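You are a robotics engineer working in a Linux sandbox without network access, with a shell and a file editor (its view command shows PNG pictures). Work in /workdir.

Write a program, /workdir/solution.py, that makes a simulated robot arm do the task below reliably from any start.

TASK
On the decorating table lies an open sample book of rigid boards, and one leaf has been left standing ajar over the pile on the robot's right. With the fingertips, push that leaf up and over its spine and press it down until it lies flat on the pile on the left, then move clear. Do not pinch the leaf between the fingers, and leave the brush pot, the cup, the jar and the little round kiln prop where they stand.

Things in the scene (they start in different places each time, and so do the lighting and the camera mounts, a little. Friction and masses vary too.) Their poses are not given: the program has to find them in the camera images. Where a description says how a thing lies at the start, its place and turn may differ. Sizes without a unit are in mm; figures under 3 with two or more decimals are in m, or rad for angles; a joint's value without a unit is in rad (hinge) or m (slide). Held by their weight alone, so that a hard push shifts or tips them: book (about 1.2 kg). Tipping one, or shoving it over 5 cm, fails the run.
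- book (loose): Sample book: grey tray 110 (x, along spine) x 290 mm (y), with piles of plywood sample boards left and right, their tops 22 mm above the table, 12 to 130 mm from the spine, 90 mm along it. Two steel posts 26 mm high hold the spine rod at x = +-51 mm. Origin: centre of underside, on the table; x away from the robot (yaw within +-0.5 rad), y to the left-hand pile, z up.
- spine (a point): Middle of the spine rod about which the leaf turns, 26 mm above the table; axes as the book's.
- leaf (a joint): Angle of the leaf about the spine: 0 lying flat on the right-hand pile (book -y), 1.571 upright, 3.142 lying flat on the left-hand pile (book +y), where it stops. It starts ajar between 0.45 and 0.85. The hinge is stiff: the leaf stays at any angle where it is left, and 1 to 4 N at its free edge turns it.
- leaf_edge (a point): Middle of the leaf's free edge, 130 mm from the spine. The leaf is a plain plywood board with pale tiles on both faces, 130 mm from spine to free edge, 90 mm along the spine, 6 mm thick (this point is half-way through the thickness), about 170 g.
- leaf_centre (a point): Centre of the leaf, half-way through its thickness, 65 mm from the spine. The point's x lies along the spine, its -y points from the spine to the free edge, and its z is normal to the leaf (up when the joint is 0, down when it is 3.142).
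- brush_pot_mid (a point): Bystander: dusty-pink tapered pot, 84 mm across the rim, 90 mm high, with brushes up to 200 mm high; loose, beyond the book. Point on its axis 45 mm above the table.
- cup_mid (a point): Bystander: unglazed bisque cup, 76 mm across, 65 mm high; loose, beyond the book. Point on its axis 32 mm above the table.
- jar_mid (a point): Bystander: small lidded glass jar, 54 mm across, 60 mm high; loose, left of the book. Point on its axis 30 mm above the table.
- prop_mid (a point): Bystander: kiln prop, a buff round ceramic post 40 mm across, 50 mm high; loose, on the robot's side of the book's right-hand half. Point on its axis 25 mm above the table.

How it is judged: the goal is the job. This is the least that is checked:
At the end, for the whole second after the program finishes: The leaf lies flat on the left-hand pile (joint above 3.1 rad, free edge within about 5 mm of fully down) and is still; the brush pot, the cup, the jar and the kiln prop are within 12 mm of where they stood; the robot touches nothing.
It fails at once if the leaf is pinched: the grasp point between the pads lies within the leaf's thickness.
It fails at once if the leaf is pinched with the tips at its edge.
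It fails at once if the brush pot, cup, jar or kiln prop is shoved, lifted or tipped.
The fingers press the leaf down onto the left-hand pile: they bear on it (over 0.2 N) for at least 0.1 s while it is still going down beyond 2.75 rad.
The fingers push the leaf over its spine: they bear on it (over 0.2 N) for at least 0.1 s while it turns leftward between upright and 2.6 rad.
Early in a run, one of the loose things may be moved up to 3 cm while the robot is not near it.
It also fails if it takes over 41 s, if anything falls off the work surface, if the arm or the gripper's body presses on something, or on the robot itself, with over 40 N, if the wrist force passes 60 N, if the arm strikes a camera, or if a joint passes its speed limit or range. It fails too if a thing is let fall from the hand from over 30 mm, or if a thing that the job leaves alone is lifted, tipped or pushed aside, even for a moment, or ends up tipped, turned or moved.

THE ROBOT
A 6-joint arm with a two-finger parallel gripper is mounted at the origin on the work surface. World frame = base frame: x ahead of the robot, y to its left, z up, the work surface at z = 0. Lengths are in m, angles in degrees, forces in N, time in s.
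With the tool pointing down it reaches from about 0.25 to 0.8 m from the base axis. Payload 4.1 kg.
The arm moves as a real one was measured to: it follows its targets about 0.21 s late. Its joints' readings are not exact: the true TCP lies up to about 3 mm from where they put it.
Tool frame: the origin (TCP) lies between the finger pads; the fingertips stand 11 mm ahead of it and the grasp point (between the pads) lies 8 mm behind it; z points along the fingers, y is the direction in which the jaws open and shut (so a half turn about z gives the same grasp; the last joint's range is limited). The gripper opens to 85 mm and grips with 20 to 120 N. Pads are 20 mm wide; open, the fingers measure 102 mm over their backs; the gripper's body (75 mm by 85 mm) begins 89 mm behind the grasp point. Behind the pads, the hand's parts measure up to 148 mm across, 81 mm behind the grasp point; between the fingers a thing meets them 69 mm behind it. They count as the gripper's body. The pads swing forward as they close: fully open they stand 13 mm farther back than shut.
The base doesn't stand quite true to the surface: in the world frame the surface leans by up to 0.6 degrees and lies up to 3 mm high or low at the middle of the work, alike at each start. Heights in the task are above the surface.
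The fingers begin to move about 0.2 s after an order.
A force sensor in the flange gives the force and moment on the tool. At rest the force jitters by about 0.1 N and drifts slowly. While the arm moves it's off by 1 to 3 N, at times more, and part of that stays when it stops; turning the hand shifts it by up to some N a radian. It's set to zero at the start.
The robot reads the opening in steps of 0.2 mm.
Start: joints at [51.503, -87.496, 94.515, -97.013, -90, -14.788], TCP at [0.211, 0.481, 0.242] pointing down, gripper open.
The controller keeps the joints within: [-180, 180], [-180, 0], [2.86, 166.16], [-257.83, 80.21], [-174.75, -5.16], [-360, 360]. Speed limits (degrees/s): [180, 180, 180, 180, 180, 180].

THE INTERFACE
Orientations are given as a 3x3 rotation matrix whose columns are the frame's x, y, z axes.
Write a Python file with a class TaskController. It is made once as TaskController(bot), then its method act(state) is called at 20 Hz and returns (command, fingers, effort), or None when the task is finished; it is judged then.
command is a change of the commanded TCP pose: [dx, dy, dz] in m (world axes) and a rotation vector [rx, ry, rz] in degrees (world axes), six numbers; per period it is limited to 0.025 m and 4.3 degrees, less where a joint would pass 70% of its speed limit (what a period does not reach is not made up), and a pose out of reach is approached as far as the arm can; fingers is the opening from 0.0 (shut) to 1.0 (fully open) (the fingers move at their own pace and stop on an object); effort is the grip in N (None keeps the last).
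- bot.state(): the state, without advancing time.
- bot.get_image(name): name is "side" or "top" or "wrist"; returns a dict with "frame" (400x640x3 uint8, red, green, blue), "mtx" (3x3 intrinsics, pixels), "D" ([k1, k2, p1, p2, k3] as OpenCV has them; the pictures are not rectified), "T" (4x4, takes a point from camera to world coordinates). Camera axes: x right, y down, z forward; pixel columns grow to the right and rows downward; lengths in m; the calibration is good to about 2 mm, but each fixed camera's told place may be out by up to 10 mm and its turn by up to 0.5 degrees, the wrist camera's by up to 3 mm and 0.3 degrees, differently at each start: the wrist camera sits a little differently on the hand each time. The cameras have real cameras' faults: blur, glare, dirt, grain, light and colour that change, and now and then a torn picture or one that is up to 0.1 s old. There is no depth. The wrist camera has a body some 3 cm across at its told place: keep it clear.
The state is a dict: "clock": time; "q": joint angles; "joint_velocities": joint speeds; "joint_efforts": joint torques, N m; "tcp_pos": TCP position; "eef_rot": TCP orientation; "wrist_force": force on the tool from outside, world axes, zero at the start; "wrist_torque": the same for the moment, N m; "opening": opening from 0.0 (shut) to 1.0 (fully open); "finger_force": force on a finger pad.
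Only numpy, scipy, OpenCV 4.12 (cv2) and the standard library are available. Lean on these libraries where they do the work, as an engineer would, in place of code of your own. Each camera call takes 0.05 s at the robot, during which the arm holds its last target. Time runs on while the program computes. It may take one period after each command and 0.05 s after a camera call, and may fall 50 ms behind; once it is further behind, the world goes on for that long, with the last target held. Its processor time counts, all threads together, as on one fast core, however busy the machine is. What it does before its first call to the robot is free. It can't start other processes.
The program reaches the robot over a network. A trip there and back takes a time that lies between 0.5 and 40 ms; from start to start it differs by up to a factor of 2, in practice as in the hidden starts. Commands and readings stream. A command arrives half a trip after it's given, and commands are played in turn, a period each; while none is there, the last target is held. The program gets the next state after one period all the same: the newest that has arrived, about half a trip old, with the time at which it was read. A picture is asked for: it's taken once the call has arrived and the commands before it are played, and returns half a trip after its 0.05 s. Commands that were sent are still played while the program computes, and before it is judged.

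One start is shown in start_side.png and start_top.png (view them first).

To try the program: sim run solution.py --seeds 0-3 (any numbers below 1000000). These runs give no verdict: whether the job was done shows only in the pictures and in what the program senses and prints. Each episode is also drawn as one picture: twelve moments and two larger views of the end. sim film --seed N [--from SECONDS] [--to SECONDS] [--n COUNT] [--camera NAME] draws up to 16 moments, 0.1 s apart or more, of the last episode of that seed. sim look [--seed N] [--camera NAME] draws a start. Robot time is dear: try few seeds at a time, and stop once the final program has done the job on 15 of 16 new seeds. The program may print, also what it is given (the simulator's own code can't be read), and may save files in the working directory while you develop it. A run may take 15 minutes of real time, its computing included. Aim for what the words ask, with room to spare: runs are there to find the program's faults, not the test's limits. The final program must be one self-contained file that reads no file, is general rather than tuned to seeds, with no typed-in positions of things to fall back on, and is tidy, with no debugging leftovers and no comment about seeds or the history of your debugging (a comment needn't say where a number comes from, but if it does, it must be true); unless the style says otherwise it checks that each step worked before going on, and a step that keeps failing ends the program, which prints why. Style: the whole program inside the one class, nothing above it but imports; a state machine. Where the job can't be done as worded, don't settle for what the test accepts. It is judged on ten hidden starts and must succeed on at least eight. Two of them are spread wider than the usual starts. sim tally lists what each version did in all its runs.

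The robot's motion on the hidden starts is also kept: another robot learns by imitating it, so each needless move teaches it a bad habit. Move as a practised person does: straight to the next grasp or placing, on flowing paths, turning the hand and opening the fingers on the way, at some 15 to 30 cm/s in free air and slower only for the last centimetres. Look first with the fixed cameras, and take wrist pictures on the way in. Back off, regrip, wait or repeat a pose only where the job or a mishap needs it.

View /workdir/start_side.png

View /workdir/start_top.png

```bash
cd /workdir; ls -la; sim --help; sim run --help; sim look --help; sim film --help; nproc; python3 -c "import cv2,scipy;print(cv2.__version__,scipy.__version__)"
```

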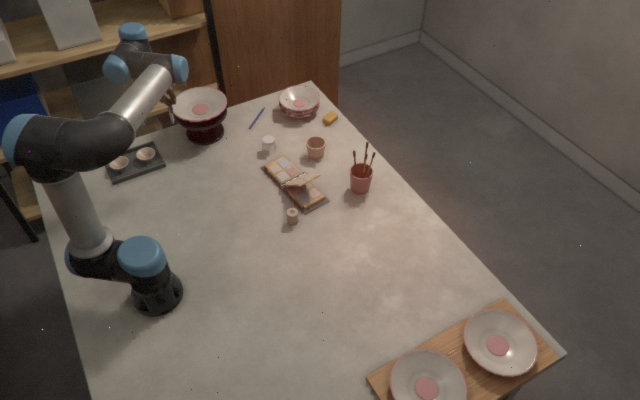

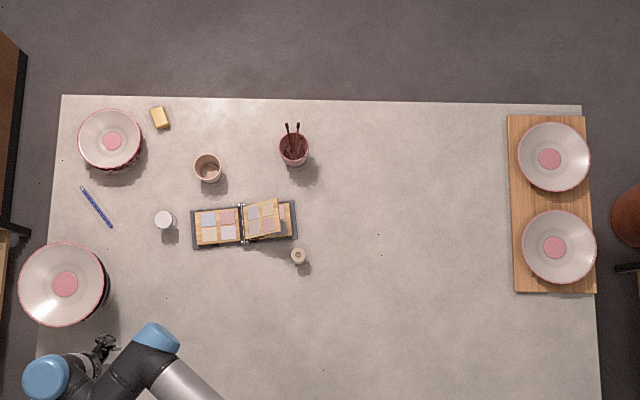

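```text
total 732
drwxr-xr-x  3 agent agent   4096 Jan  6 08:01 .
drwxr-xr-x 23 root  root    4096 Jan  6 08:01 ..
drwxr-xr-x  2 agent agent   4096 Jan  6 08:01 pics
-rw-r--r--  1 agent agent 311643 Jan  1  1970 start_side.png
-rw-r--r--  1 agent agent 419545 Jan  1  1970 start_top.png
usage: sim [-h] {run,look,film,tally} ...

positional arguments:
  {run,look,film,tally}

options:
  -h, --help            show this help message and exit
usage: sim run [-h] [--seeds SEEDS] [--film] program

positional arguments:
  program

options:
  -h, --help     show this help message and exit
  --seeds SEEDS
  --film
usage: sim look [-h] [--seed SEED] [--camera CAMERA]

options:
  -h, --help       show this help message and exit
  --seed SEED
  --camera CAMERA
usage: sim film [-h] [--seed SEED] [--from START] [--to STOP] [--n N]
                [--camera CAMERA]

options:
  -h, --help       show this help message and exit
  --seed SEED
  --from START
  --to STOP
  --n N
  --camera CAMERA
4
4.12.0 1.16.1
```

```bash
cd /workdir; mkdir -p data; cat > grab.py <<'E'
import numpy as np, pickle, os, glob
class TaskController:
    def __init__(s,bot): s.bot=bot
    def act(s,st):
        d={'st':st}
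        for n in ('top','side','wrist'): d[n]=s.bot.get_image(n)
        for n in ('top','side'): d[n+'2']=s.bot.get_image(n)
        import hashlib
        k=len(glob.glob('/workdir/data/g*.pkl'))
        h=hashlib.md5(d['top']['T'].tobytes()).hexdigest()[:6]
        pickle.dump(d,open('/workdir/data/g_%s.pkl'%h,'wb'))
        np.set_printoptions(precision=4,suppress=True)
        print(h)
        if k<1:
            print(st)
            for n in ('top','side','wrist'): print(n,d[n]['mtx'],d[n]['D'],d[n]['T'])
        return None
E
sim run grab.py --seeds 0-7; ls data pics
```

```text
seed 0: ran (1.65 s)
  peaks (forces smoothed over 0.04 s; joint_speed as a share of its limit): {'wrist_N': 0.02, 'joint_speed': 0.0}
  printed:
    7d4894
    {'clock': 0.0, 'q': array([ 51.5029, -87.4962,  94.5153, -97.0132, -90.0002, -14.7885]), 'joint_velocities': array([ 0.0935, -0.0545, -0.1632, -0.1118, -0.1359, -0.0044]), 'joint_efforts': array([ -0.2028, -24.8793, -22.9442,  -2.5267,  -0.0254,   0.0066]), 'tcp_pos': array([0.2111, 0.4807, 0.2422]), 'eef_rot': array([[ 0.4021,  0.9156, -0.0001],
           [ 0.9156, -0.4021, -0.0001],
           [-0.0001, -0.    , -1.    ]]), 'wrist_force': array([0., 0., 0.]), 'wrist_torque': array([-0.0001, -0.0009,  0.0005]), 'finger_force': 0.0, 'opening': 1.0}
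    top [[608.2   0.  311.5]
     [  0.  608.2 208. ]
     [  0.    0.    1. ]] [0.0151 0.     0.     0.     0.    ] [[-0.0102 -0.9864  0.164   0.3432]
     [-0.9999  0.011   0.0044  0.0192]
     [-0.0061 -0.164  -0.9864  1.6574]
     [ 0.      0.      0.      1.    ]]
    side [[510.3333   0.     319.5   ]
     [  0.     510.3333 197.3889]
     [  0.       0.       1.    ]] [0.0297 0.     0.     0.     0.    ] [[ 0.8592 -0.3811  0.3415  0.0139]
     [-0.5117 -0.6302  0.584  -0.9665]
     [-0.0074 -0.6765 -0.7364  1.352 ]
     [ 0.      0.      0.      1.    ]]
    wrist [[363.6333   0.     322.5833]
     [  0.     363.1333 201.2083]
     [  0.       0.       1.    ]] [-0.0551  0.0614 -0.0003  0.0012 -0.0211] [[ 0.9158 -0.3904 -0.0947  0.2294]
     [-0.4017 -0.8904 -0.2138  0.5498]
     [-0.0009  0.2339 -0.9723  0.4189]
     [ 0.      0.      0.      1.    ]]
seed 1: ran (1.71 s)
  peaks (forces smoothed over 0.04 s; joint_speed as a share of its limit): {'wrist_N': 0.02, 'joint_speed': 0.0}
  printed:
    d47f32
seed 2: ran (1.67 s)
  peaks (forces smoothed over 0.04 s; joint_speed as a share of its limit): {'wrist_N': 0.02, 'joint_speed': 0.0}
  printed:
    8799cb
seed 3: ran (1.66 s)
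  peaks (forces smoothed over 0.04 s; joint_speed as a share of its limit): {'wrist_N': 0.02, 'joint_speed': 0.0}
  printed:
    4052e9
seed 4: ran (1.68 s)
  peaks (forces smoothed over 0.04 s; joint_speed as a share of its limit): {'wrist_N': 0.02, 'joint_speed': 0.0}
  printed:
    b8adbb
seed 5: ran (1.65 s)
  peaks (forces smoothed over 0.04 s; joint_speed as a share of its limit): {'wrist_N': 0.02, 'joint_speed': 0.0}
  printed:
    22a347
seed 6: ran (1.71 s)
  peaks (forces smoothed over 0.04 s; joint_speed as a share of its limit): {'wrist_N': 0.02, 'joint_speed': 0.0}
  printed:
    805e5d
seed 7: ran (1.69 s)
  peaks (forces smoothed over 0.04 s; joint_speed as a share of its limit): {'wrist_N': 0.02, 'joint_speed': 0.0}
  printed:
    812a07
8 run
data:
g_22a347.pkl
g_4052e9.pkl
g_7d4894.pkl
g_805e5d.pkl
g_812a07.pkl
g_8799cb.pkl
g_b8adbb.pkl
g_d47f32.pkl

pics:
```

```bash
cd /workdir; i=0; for h in 7d4894 d47f32 8799cb 4052e9 b8adbb 22a347 805e5d 812a07; do mv data/g_$h.pkl data/s$i.pkl; i=$((i+1)); done
cat > v.py <<'E'
import pickle,cv2,numpy as np
def proj(c,P):
    T=np.linalg.inv(c['T']);return cv2.projectPoints(np.float64(P).reshape(-1,3),cv2.Rodrigues(T[:3,:3])[0],T[:3,3],c['mtx'],np.array(c['D']))[0].reshape(-1,2)
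for n in('top','side'):
    ims=[]
    for i in range(8):
        d=pickle.load(open(f'data/s{i}.pkl','rb'));c=d[n]
        u,v=proj(c,[.56,.17,0])[0].astype(int)
        ims.append(cv2.resize(c['frame'][v-85:v+75,u-110:u+110,::-1],None,fx=2.6,fy=2.6,interpolation=cv2.INTER_CUBIC))
        print(c['T'][:3,3])
    ims.append(cv2.resize(d['wrist']['frame'][...,::-1],ims[0].shape[1::-1]))
    cv2.imwrite(f'pics/{n}.png',np.vstack([np.hstack(ims[k:k+3]) for k in(0,3,6)]))
E
python3 v.py
```

View /workdir/pics/top.png

View /workdir/pics/side.png

```text
[0.34316032 0.01915939 1.65743591]
[0.32082762 0.03112395 1.67554795]
[0.33582901 0.04610227 1.68532454]
[0.34839309 0.02955323 1.68519853]
[0.32271461 0.01742988 1.67708627]
[0.33279417 0.04172391 1.66602563]
[0.35822619 0.01669117 1.67096181]
[0.3165181  0.01968097 1.66055306]
[ 0.01389478 -0.96646678  1.35199282]
[ 0.01367307 -0.9526516   1.36698452]
[ 0.01120363 -0.94640354  1.3895071 ]
[-0.00662975 -0.93879592  1.35489388]
[ 0.02921853 -0.981267    1.38134808]
[-0.00545081 -0.95640526  1.37475284]
[ 0.01251532 -0.96225856  1.36844222]
[-0.00537175 -0.96864827  1.37498468]
```

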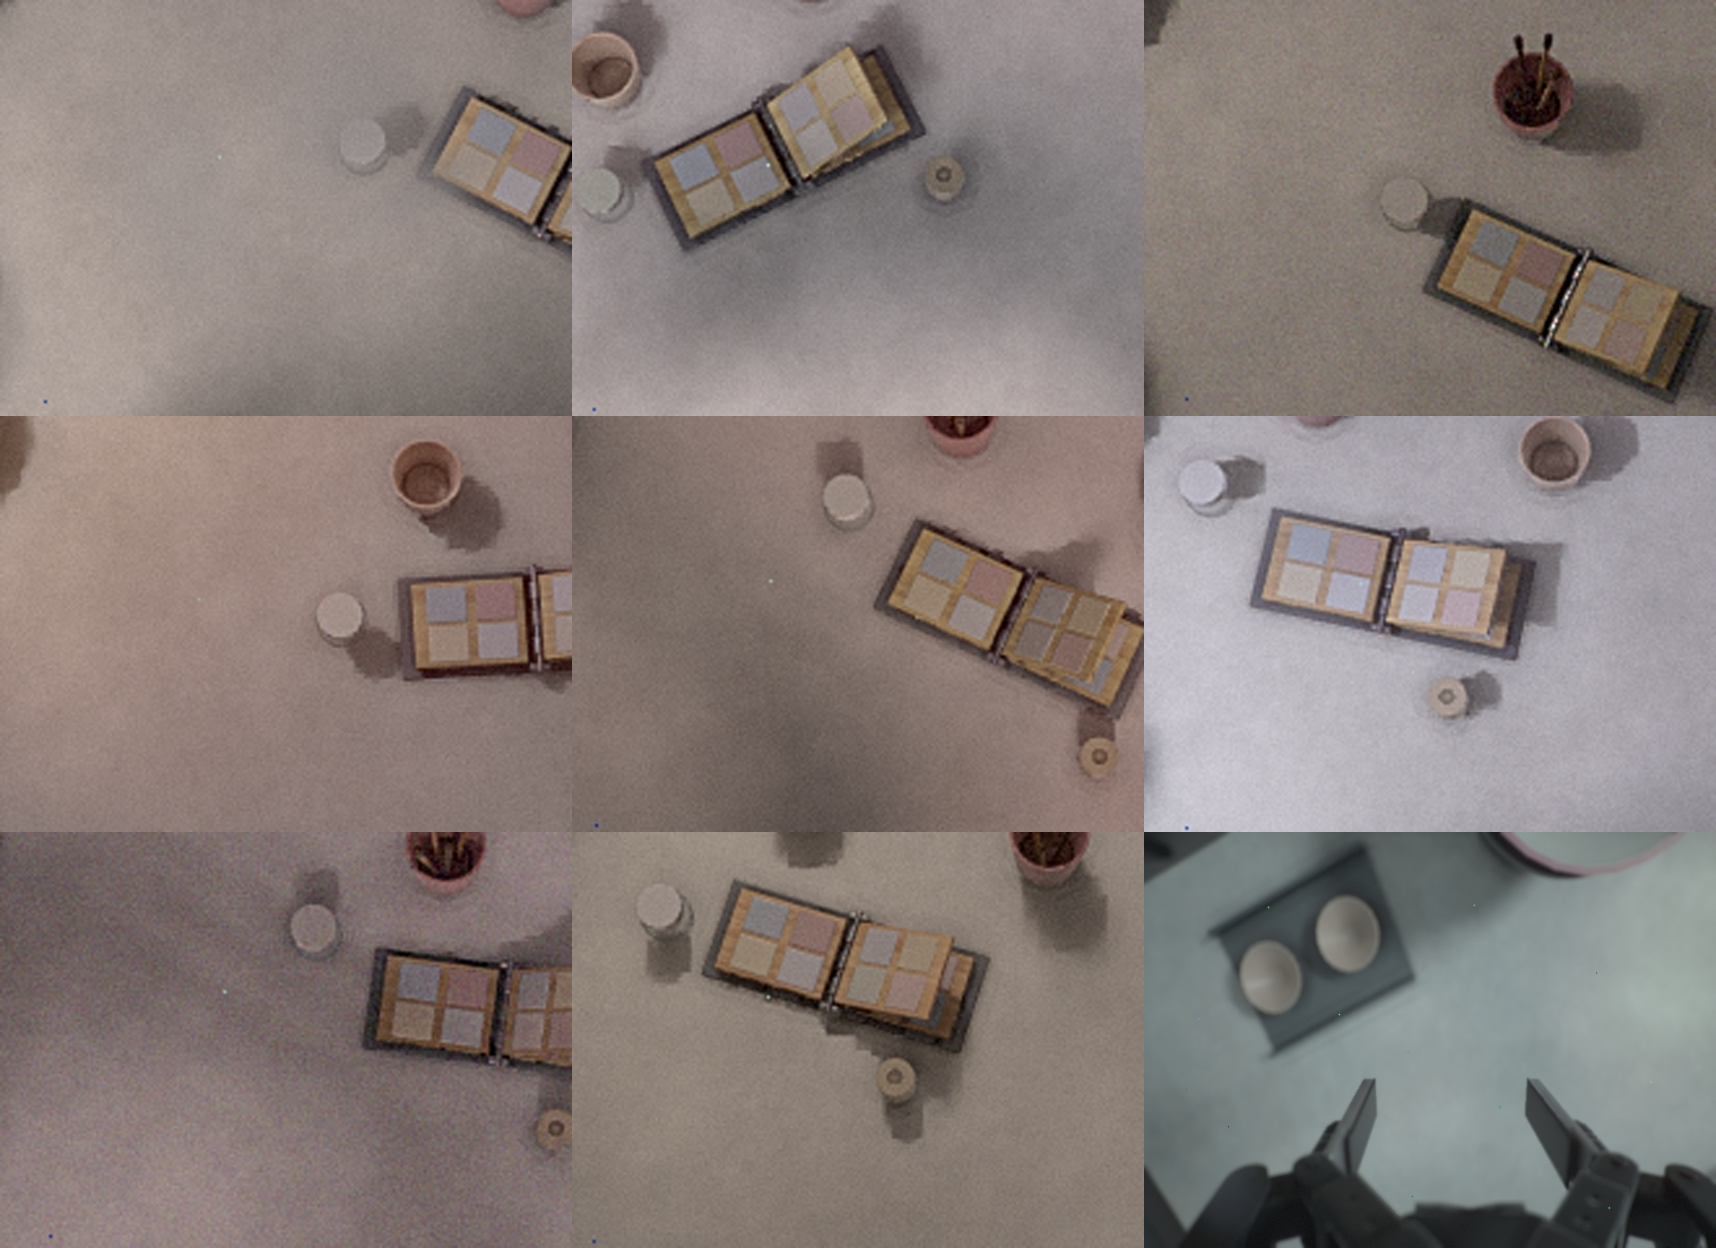

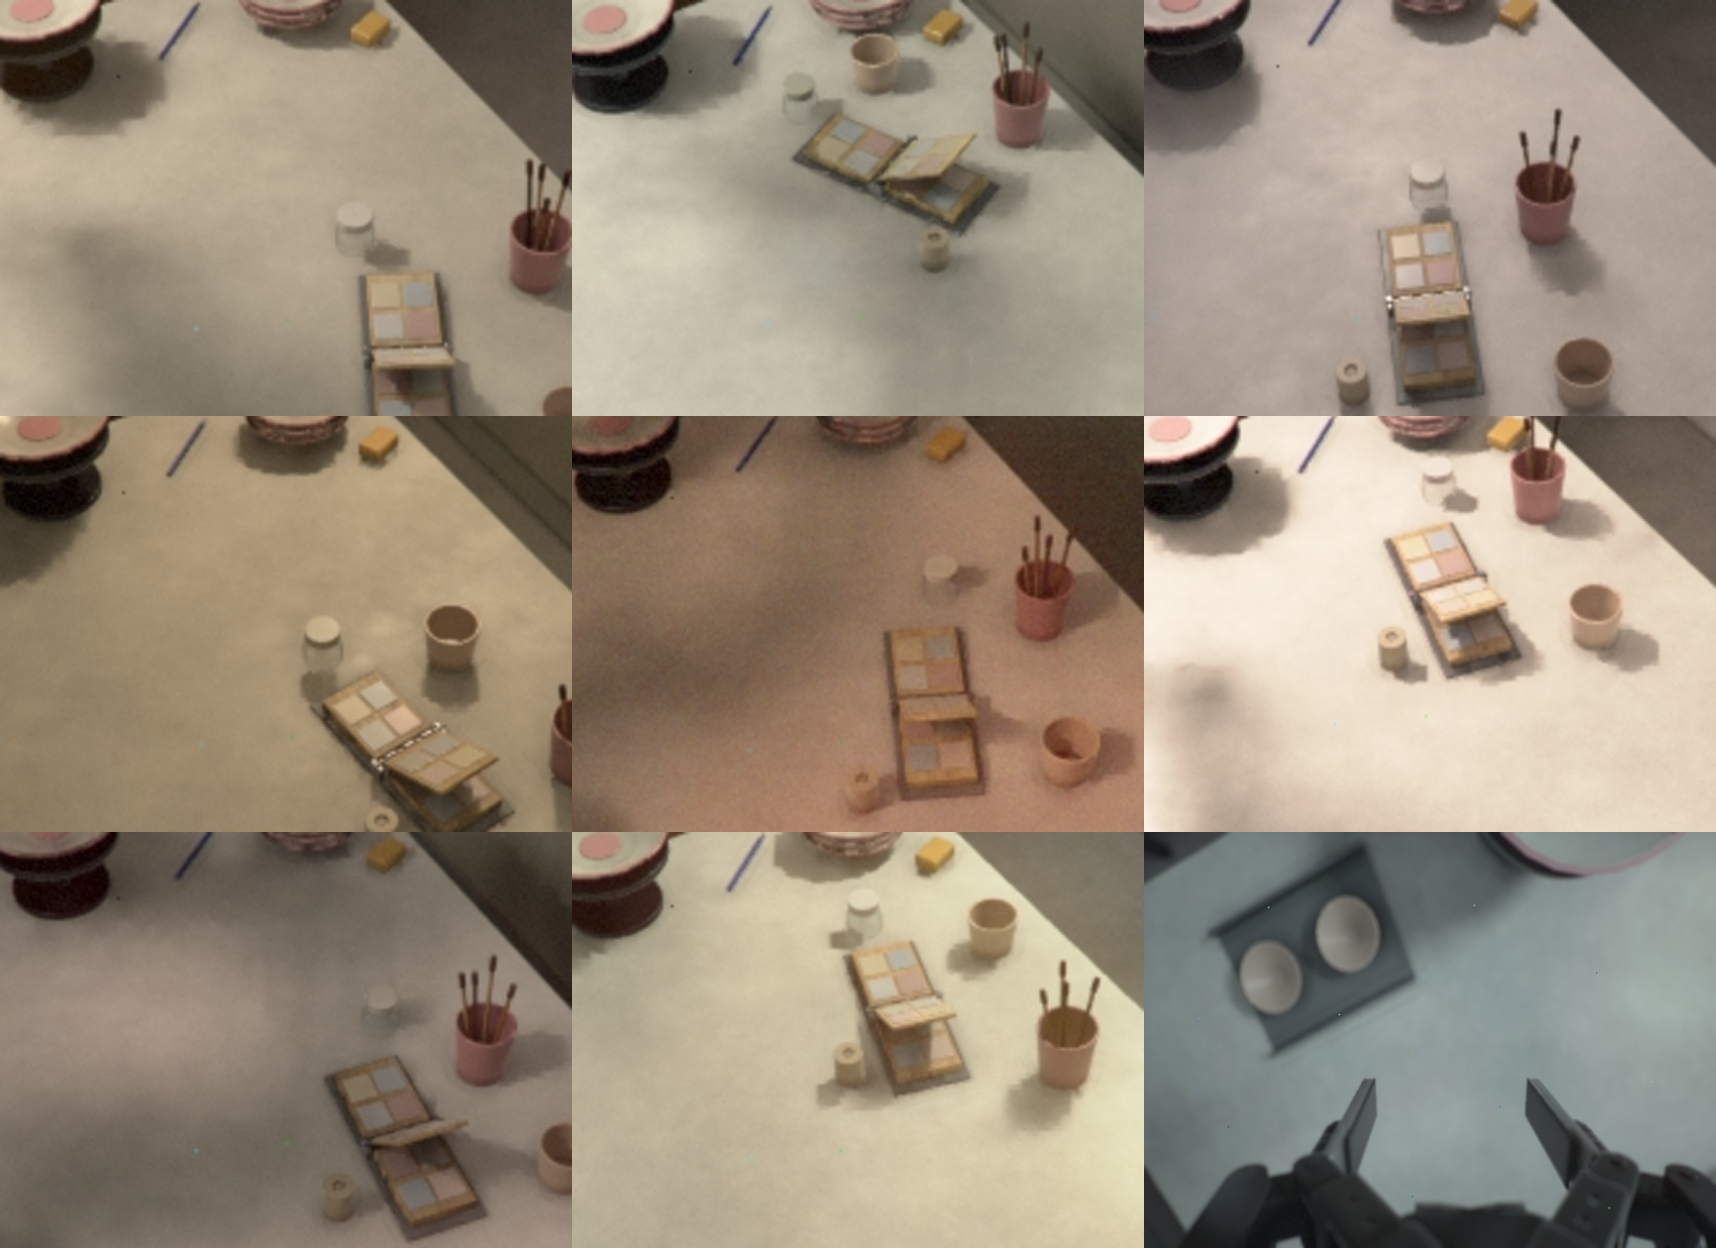

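```bash
cd /workdir; cat > coarse.py <<'E'
import pickle,cv2,numpy as np,time
def proj(c,P):
    P=(np.asarray(P)-c['T'][:3,3])@c['T'][:3,:3]
    u=P[...,:2]/P[...,2:];k=c['D'];r=(u*u).sum(-1,keepdims=True)
    u=u*(1+r*(k[0]+r*(k[1]+r*k[4])))
    return u*np.diag(c['mtx'])[:2]+c['mtx'][:2,2]
S=.004
def rect(c,z=.02,S=S):
    X,Y=np.meshgrid(np.arange(.2,.95,S),np.arange(-.55,.6,S),indexing='ij')
    uv=proj(c,np.stack([X,Y,0*X+z],-1)).astype(np.float32)
    return cv2.remap(cv2.GaussianBlur(c['frame'],(0,0),.6),uv,None,cv2.INTER_LINEAR,borderMode=cv2.BORDER_REPLICATE)
def feat(im):
    L=np.log(im.astype(np.float32)+8)-np.log(cv2.medianBlur(im,61).astype(np.float32)+8)
    return np.dstack([np.clip(L.mean(2),-.7,.1),3*np.clip(.5*(L[...,0]+L[...,1])-L[...,2],-.05,.35)])
def templ(yaw):
    g=np.arange(-44,45)*S;X,Y=np.meshgrid(g[14:-14],g,indexing='ij')
    x=np.cos(yaw)*X+np.sin(yaw)*Y;y=-np.sin(yaw)*X+np.cos(yaw)*Y
    t=np.zeros(X.shape+(2,),np.float32);x=abs(x);ay=abs(y)
    t[(x<.055)&(ay<.145)]=(-.7,0)
    t[(x<.045)&(ay<.13)&(ay>.012)]=(-.15,.8)
    t[(abs(x-.021)<.017)&(abs(abs(ay-.069)-.025)<.021)]=(-.05,.25)
    return cv2.GaussianBlur(t,(0,0),.8)
def find(c):
    f=feat(rect(c));best=(-1,)
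    for yaw in np.arange(-.75,.76,.075):
        t=templ(yaw);r=cv2.matchTemplate(f,t,cv2.TM_CCOEFF_NORMED);_,m,_,(j,i)=cv2.minMaxLoc(r)
        if m>best[0]: best=(m,.2+(i+30)*S,-.55+(j+44)*S,yaw)
    return best
if __name__=='__main__':
  ims=[]
  for i in range(8):
    c=pickle.load(open(f'data/s{i}.pkl','rb'))['top'];t=time.time();b=find(c);print(np.round(b,3),time.time()-t)
    _,x,y,a=b;g=np.arange(-260,260)*.001
    X,Y=np.meshgrid(-g[:400]+.0,-g,indexing='ij')
    P=np.stack([x+np.cos(a)*X-np.sin(a)*Y,y+np.sin(a)*X+np.cos(a)*Y,0*X+.02],-1)
    im=cv2.remap(c['frame'],proj(c,P).astype(np.float32),None,cv2.INTER_CUBIC)[...,::-1].copy()
    cv2.rectangle(im,(260-145,260-55),(260+145,260+55),(0,255,0),1);ims.append(im)
  ims.append(0*im)
  cv2.imwrite('pics/a.png',np.vstack([np.hstack(ims[k:k+3]) for k in(0,3,6)]))
E
python3 coarse.py
```

View /workdir/pics/a.png

```text
[ 0.608  0.588 -0.118 -0.525] 0.18182110786437988
[0.654 0.644 0.25  0.45 ] 0.17040157318115234
[ 0.674  0.48   0.026 -0.375] 0.1574256420135498
[ 0.536  0.584 -0.094  0.075] 0.15170931816101074
[ 0.655  0.584  0.002 -0.45 ] 0.17368698120117188
[ 0.642  0.62   0.21  -0.225] 0.1708216667175293
[ 0.693  0.604 -0.058 -0.15 ] 0.12518858909606934
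[ 0.612  0.652  0.19  -0.3  ] 0.11680459976196289
```

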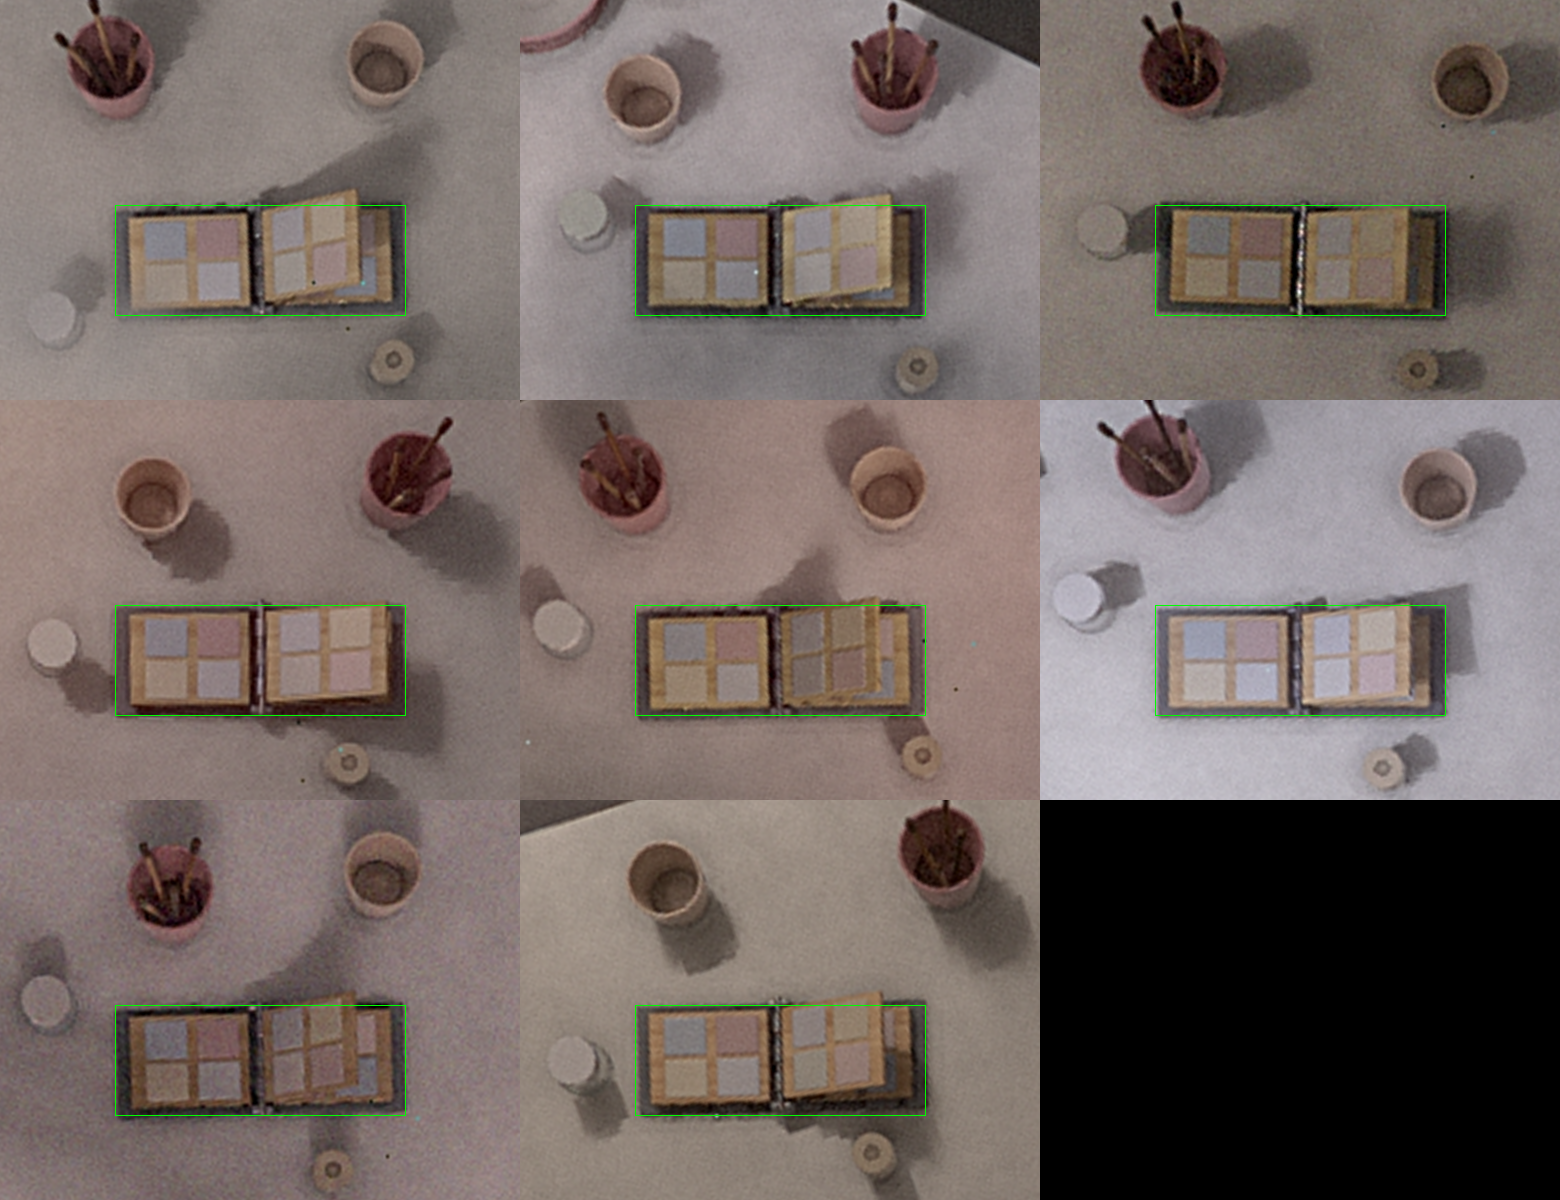

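```bash
cd /workdir; cat > kin.py <<'E'
import numpy as np
from scipy.spatial.transform import Rotation as Ro
from scipy.optimize import least_squares
d=[.1625,0,0,.1333,.0997,.0996];a=[0,-.425,-.3922,0,0,0];al=[np.pi/2,0,0,np.pi/2,-np.pi/2,0]
def fk(q,L=0):
    T=np.diag([-1.,-1,1,1]);o=[]
    for i in range(6):
        c,s,ca,sa=np.cos(q[i]),np.sin(q[i]),np.cos(al[i]),np.sin(al[i])
        T=T@np.array([[c,-s*ca,s*sa,a[i]*c],[s,c*ca,-c*sa,a[i]*s],[0,sa,ca,d[i]],[0,0,0,1]]);o.append(T[:3,3])
    return T,o
q0=np.radians([51.503,-87.496,94.515,-97.013,-90,-14.788])
T0,_=fk(q0);R0=np.array([[.4021,.9156,0],[.9156,-.4021,0],[0,0,-1]])
X=np.linalg.inv(T0)@np.block([[R0,np.array([[.2111],[.4807],[.2422]])],[0,0,0,1]])
def ik(p,R,q):
    def f(q):
        T=fk(q)[0]@X;return np.r_[T[:3,3]-p,.3*Ro.from_matrix(T[:3,:3]@R.T).as_rotvec()]
    r=least_squares(f,q);return r.x,r.cost
if __name__=='__main__':
  print(X.round(3))
  for x,y in[(.42,-.2),(.42,.3),(.7,-.2),(.7,.3),(.56,.05)]:
    for yaw in(-.6,0,.6):
        Rz=Ro.from_rotvec([0,0,yaw]).as_matrix();q=q0
        for ph in np.radians([0,20,40,52]):
            R=Rz@Ro.from_rotvec([ph,0,0]).as_matrix()@np.array([[0,1,0],[1,0,0],[0,0,-1.]])
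            q,c=ik(np.array([x,y,0])+Rz@[0,-.15,.07],R,q)
        o=fk(q)[1];print(x,y,yaw,np.degrees(q).round(),round(c,6),[ (Rz.T@(p-[x,y,0])).round(2).tolist() for p in o[2:5]])
E
python3 kin.py
cat > grab2.py <<'E'
import numpy as np,pickle,sys,hashlib
from scipy.spatial.transform import Rotation as Ro
from scipy.interpolate import BSpline
E
sed -n '1,/^if __name__/p' coarse.py | sed '$d' >> grab2.py
cat >> grab2.py <<'E'
class TaskController:
    def __init__(s,bot): s.bot=bot; s.g=s.run()
    def act(s,st):
        s.st=st; return next(s.g,None)
    def run(s):
        top=s.bot.get_image('top');_,x,y,yaw=find(top);log=[]
        Rz=Ro.from_rotvec([0,0,yaw]);W=lambda *p:np.array([x,y,0])+Rz.apply(p)
        p=s.st['tcp_pos'].copy();R0=R=Ro.from_matrix(s.st['eef_rot'])
        R1=Rz*Ro.from_rotvec([.9,0,0])*Ro.from_matrix([[0,1,0],[1,0,0],[0,0,-1.]])
        V=W(-.03,-.13,.23)
        P=np.array([p,(p+V)/2,V,W(0,-.19,.17),W(0,-.175,.115)])
        sp=BSpline([0,0,0,0,.5,1,1,1,1],P,3);u=np.linspace(0,1,300);Q=sp(u);L=np.r_[0,np.cumsum(np.linalg.norm(np.diff(Q,axis=0),axis=1))]
        l=0;v=0;k=0
        while l<L[-1]:
            v=min(v+.03,.26,.02+np.sqrt(2*.2*(L[-1]-l)));l=min(l+v*.05,L[-1]);f=min(1,l/L[-1]/.92);f=f*f*(3-2*f)
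            pn=sp(np.interp(l,L,u));Rn=Ro.from_rotvec((R1*R0.inv()).as_rotvec()*f)*R0
            yield np.r_[pn-p,np.degrees((Rn*R.inv()).as_rotvec())],0.,20
            p,R=pn,Rn;k+=1
            if L[-1]-l<.4 and k%5==0: log.append((s.bot.get_image('wrist'),s.st,L[-1]-l))
        for i in range(10): yield np.zeros(6),0.,20
        log.append((s.bot.get_image('wrist'),s.st,0))
        print(p-s.st['tcp_pos'],s.st['wrist_force'],s.st['opening'],s.st['finger_force'],s.st['clock'],log[0][0].keys())
        pickle.dump(dict(top=top,b=(x,y,yaw),log=log),open('/workdir/data/w_%s.pkl'%hashlib.md5(top['T'].tobytes()).hexdigest()[:6],'wb'))
E
sim run grab2.py --seeds 0-2; ls pics
```

```text
[[ 0.     1.     0.    -0.001]
 [-1.     0.    -0.    -0.   ]
 [-0.    -0.     1.     0.197]
 [ 0.     0.     0.     1.   ]]
0.42 -0.2 -0.6 [ 125. -213.   79.   20. -138.   59.] 0.0 [[0.13, -0.29, 0.21], [0.09, -0.42, 0.21], [0.0, -0.38, 0.25]]
0.42 -0.2 0 [ -65.  -49.   72.  -64.  -70. -164.] 0.0 [[-0.15, -0.38, 0.33], [-0.03, -0.33, 0.33], [0.0, -0.38, 0.25]]
0.42 -0.2 0.6 [-210. -178.    0.   43. -111. -342.] 0.001416 [[0.12, -0.33, 0.19], [0.01, -0.39, 0.19], [-0.03, -0.33, 0.26]]
0.42 0.3 -0.6 [ -46. -130.  163. -109.  -39. -108.] 0.0 [[-0.12, -0.5, 0.28], [-0.09, -0.37, 0.28], [0.0, -0.38, 0.25]]
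0.42 0.3 0 [ -29.  -84.  129. -103.  -47. -132.] 0.0 [[-0.14, -0.46, 0.31], [-0.07, -0.34, 0.31], [0.0, -0.38, 0.25]]
0.42 0.3 0.6 [ -14.  -59.   91.  -78.  -58. -151.] 0.0 [[-0.15, -0.42, 0.32], [-0.05, -0.33, 0.32], [0.0, -0.38, 0.25]]
0.7 -0.2 -0.6 [-216. -185.   24.   69. -142. -273.] 0.0 [[0.1, -0.25, 0.25], [0.1, -0.39, 0.25], [0.0, -0.38, 0.25]]
0.7 -0.2 0 [-212. -175.   -0.   73. -137. -299.] 0.009413 [[-0.01, -0.23, 0.24], [-0.08, -0.34, 0.24], [-0.16, -0.29, 0.26]]
0.7 -0.2 0.6 [ -39.  -12.    0.  -44.  -70. -165.] 0.008413 [[-0.24, -0.21, 0.34], [-0.11, -0.17, 0.34], [-0.09, -0.25, 0.28]]
0.7 0.3 -0.6 [ -18.  -67.  125. -168.  -41.  -65.] 0.0 [[-0.05, -0.54, 0.22], [-0.09, -0.41, 0.22], [0.0, -0.38, 0.25]]
0.7 0.3 0 [ -18.  -51.   83. -100.  -41. -117.] 0.0 [[-0.13, -0.48, 0.29], [-0.09, -0.36, 0.29], [0.0, -0.38, 0.25]]
0.7 0.3 0.6 [ -10.  -11.   -0.  -40.  -54. -146.] 0.000216 [[-0.17, -0.41, 0.32], [-0.08, -0.32, 0.32], [-0.02, -0.37, 0.26]]
0.56 0.05 -0.6 [ -56.  -82.  129. -112.  -43. -122.] 0.0 [[-0.13, -0.48, 0.29], [-0.08, -0.35, 0.29], [0.0, -0.38, 0.25]]
0.56 0.05 0 [ -43.  -58.   89.  -80.  -55. -146.] 0.0 [[-0.15, -0.43, 0.32], [-0.05, -0.33, 0.32], [0.0, -0.38, 0.25]]
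0.56 0.05 0.6 [ -28.  -33.   42.  -51.  -69. -162.] 0.0 [[-0.15, -0.39, 0.33], [-0.03, -0.33, 0.33], [0.0, -0.38, 0.25]]
seed 0: ran (6.39 s)
  peaks (forces smoothed over 0.04 s; joint_speed as a share of its limit): {'wrist_N': 1.36, 'joint_speed': 0.38}
  printed:
    [ 1.52681462e-05  1.55203992e-05 -1.14806366e-04] [-0.79848307 -1.39302172  4.13003243] 0.0 0.0 5.0167 dict_keys(['frame', 'mtx', 'D', 'T'])
seed 1: ran (5.92 s, 0.06 s of it while the program computed)
  peaks (forces smoothed over 0.04 s; joint_speed as a share of its limit): {'wrist_N': 1.53, 'joint_speed': 0.4}
  printed:
    [ 2.61844201e-06  9.09175146e-06 -1.09363404e-04] [ 2.03679575  1.65428839 -2.24914542] 0.0 0.0 4.525 dict_keys(['frame', 'mtx', 'D', 'T'])
seed 2: ran (5.87 s)
  peaks (forces smoothed over 0.04 s; joint_speed as a share of its limit): {'wrist_N': 1.5, 'joint_speed': 0.49}
  printed:
    [ 9.11293659e-06  1.14893785e-05 -9.59509945e-05] [ 0.30583187 -0.5334611   0.8555449 ] 0.0 0.0 4.4833 dict_keys(['frame', 'mtx', 'D', 'T'])
seed 0 drawn, picture: /workdir/pics/film_11_0.png
seed 1 drawn, picture: /workdir/pics/film_11_1.png
seed 2 drawn, picture: /workdir/pics/film_11_2.png
3 run
a.png
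film_11_0.png
film_11_1.png
film_11_2.png
side.png
top.png
```

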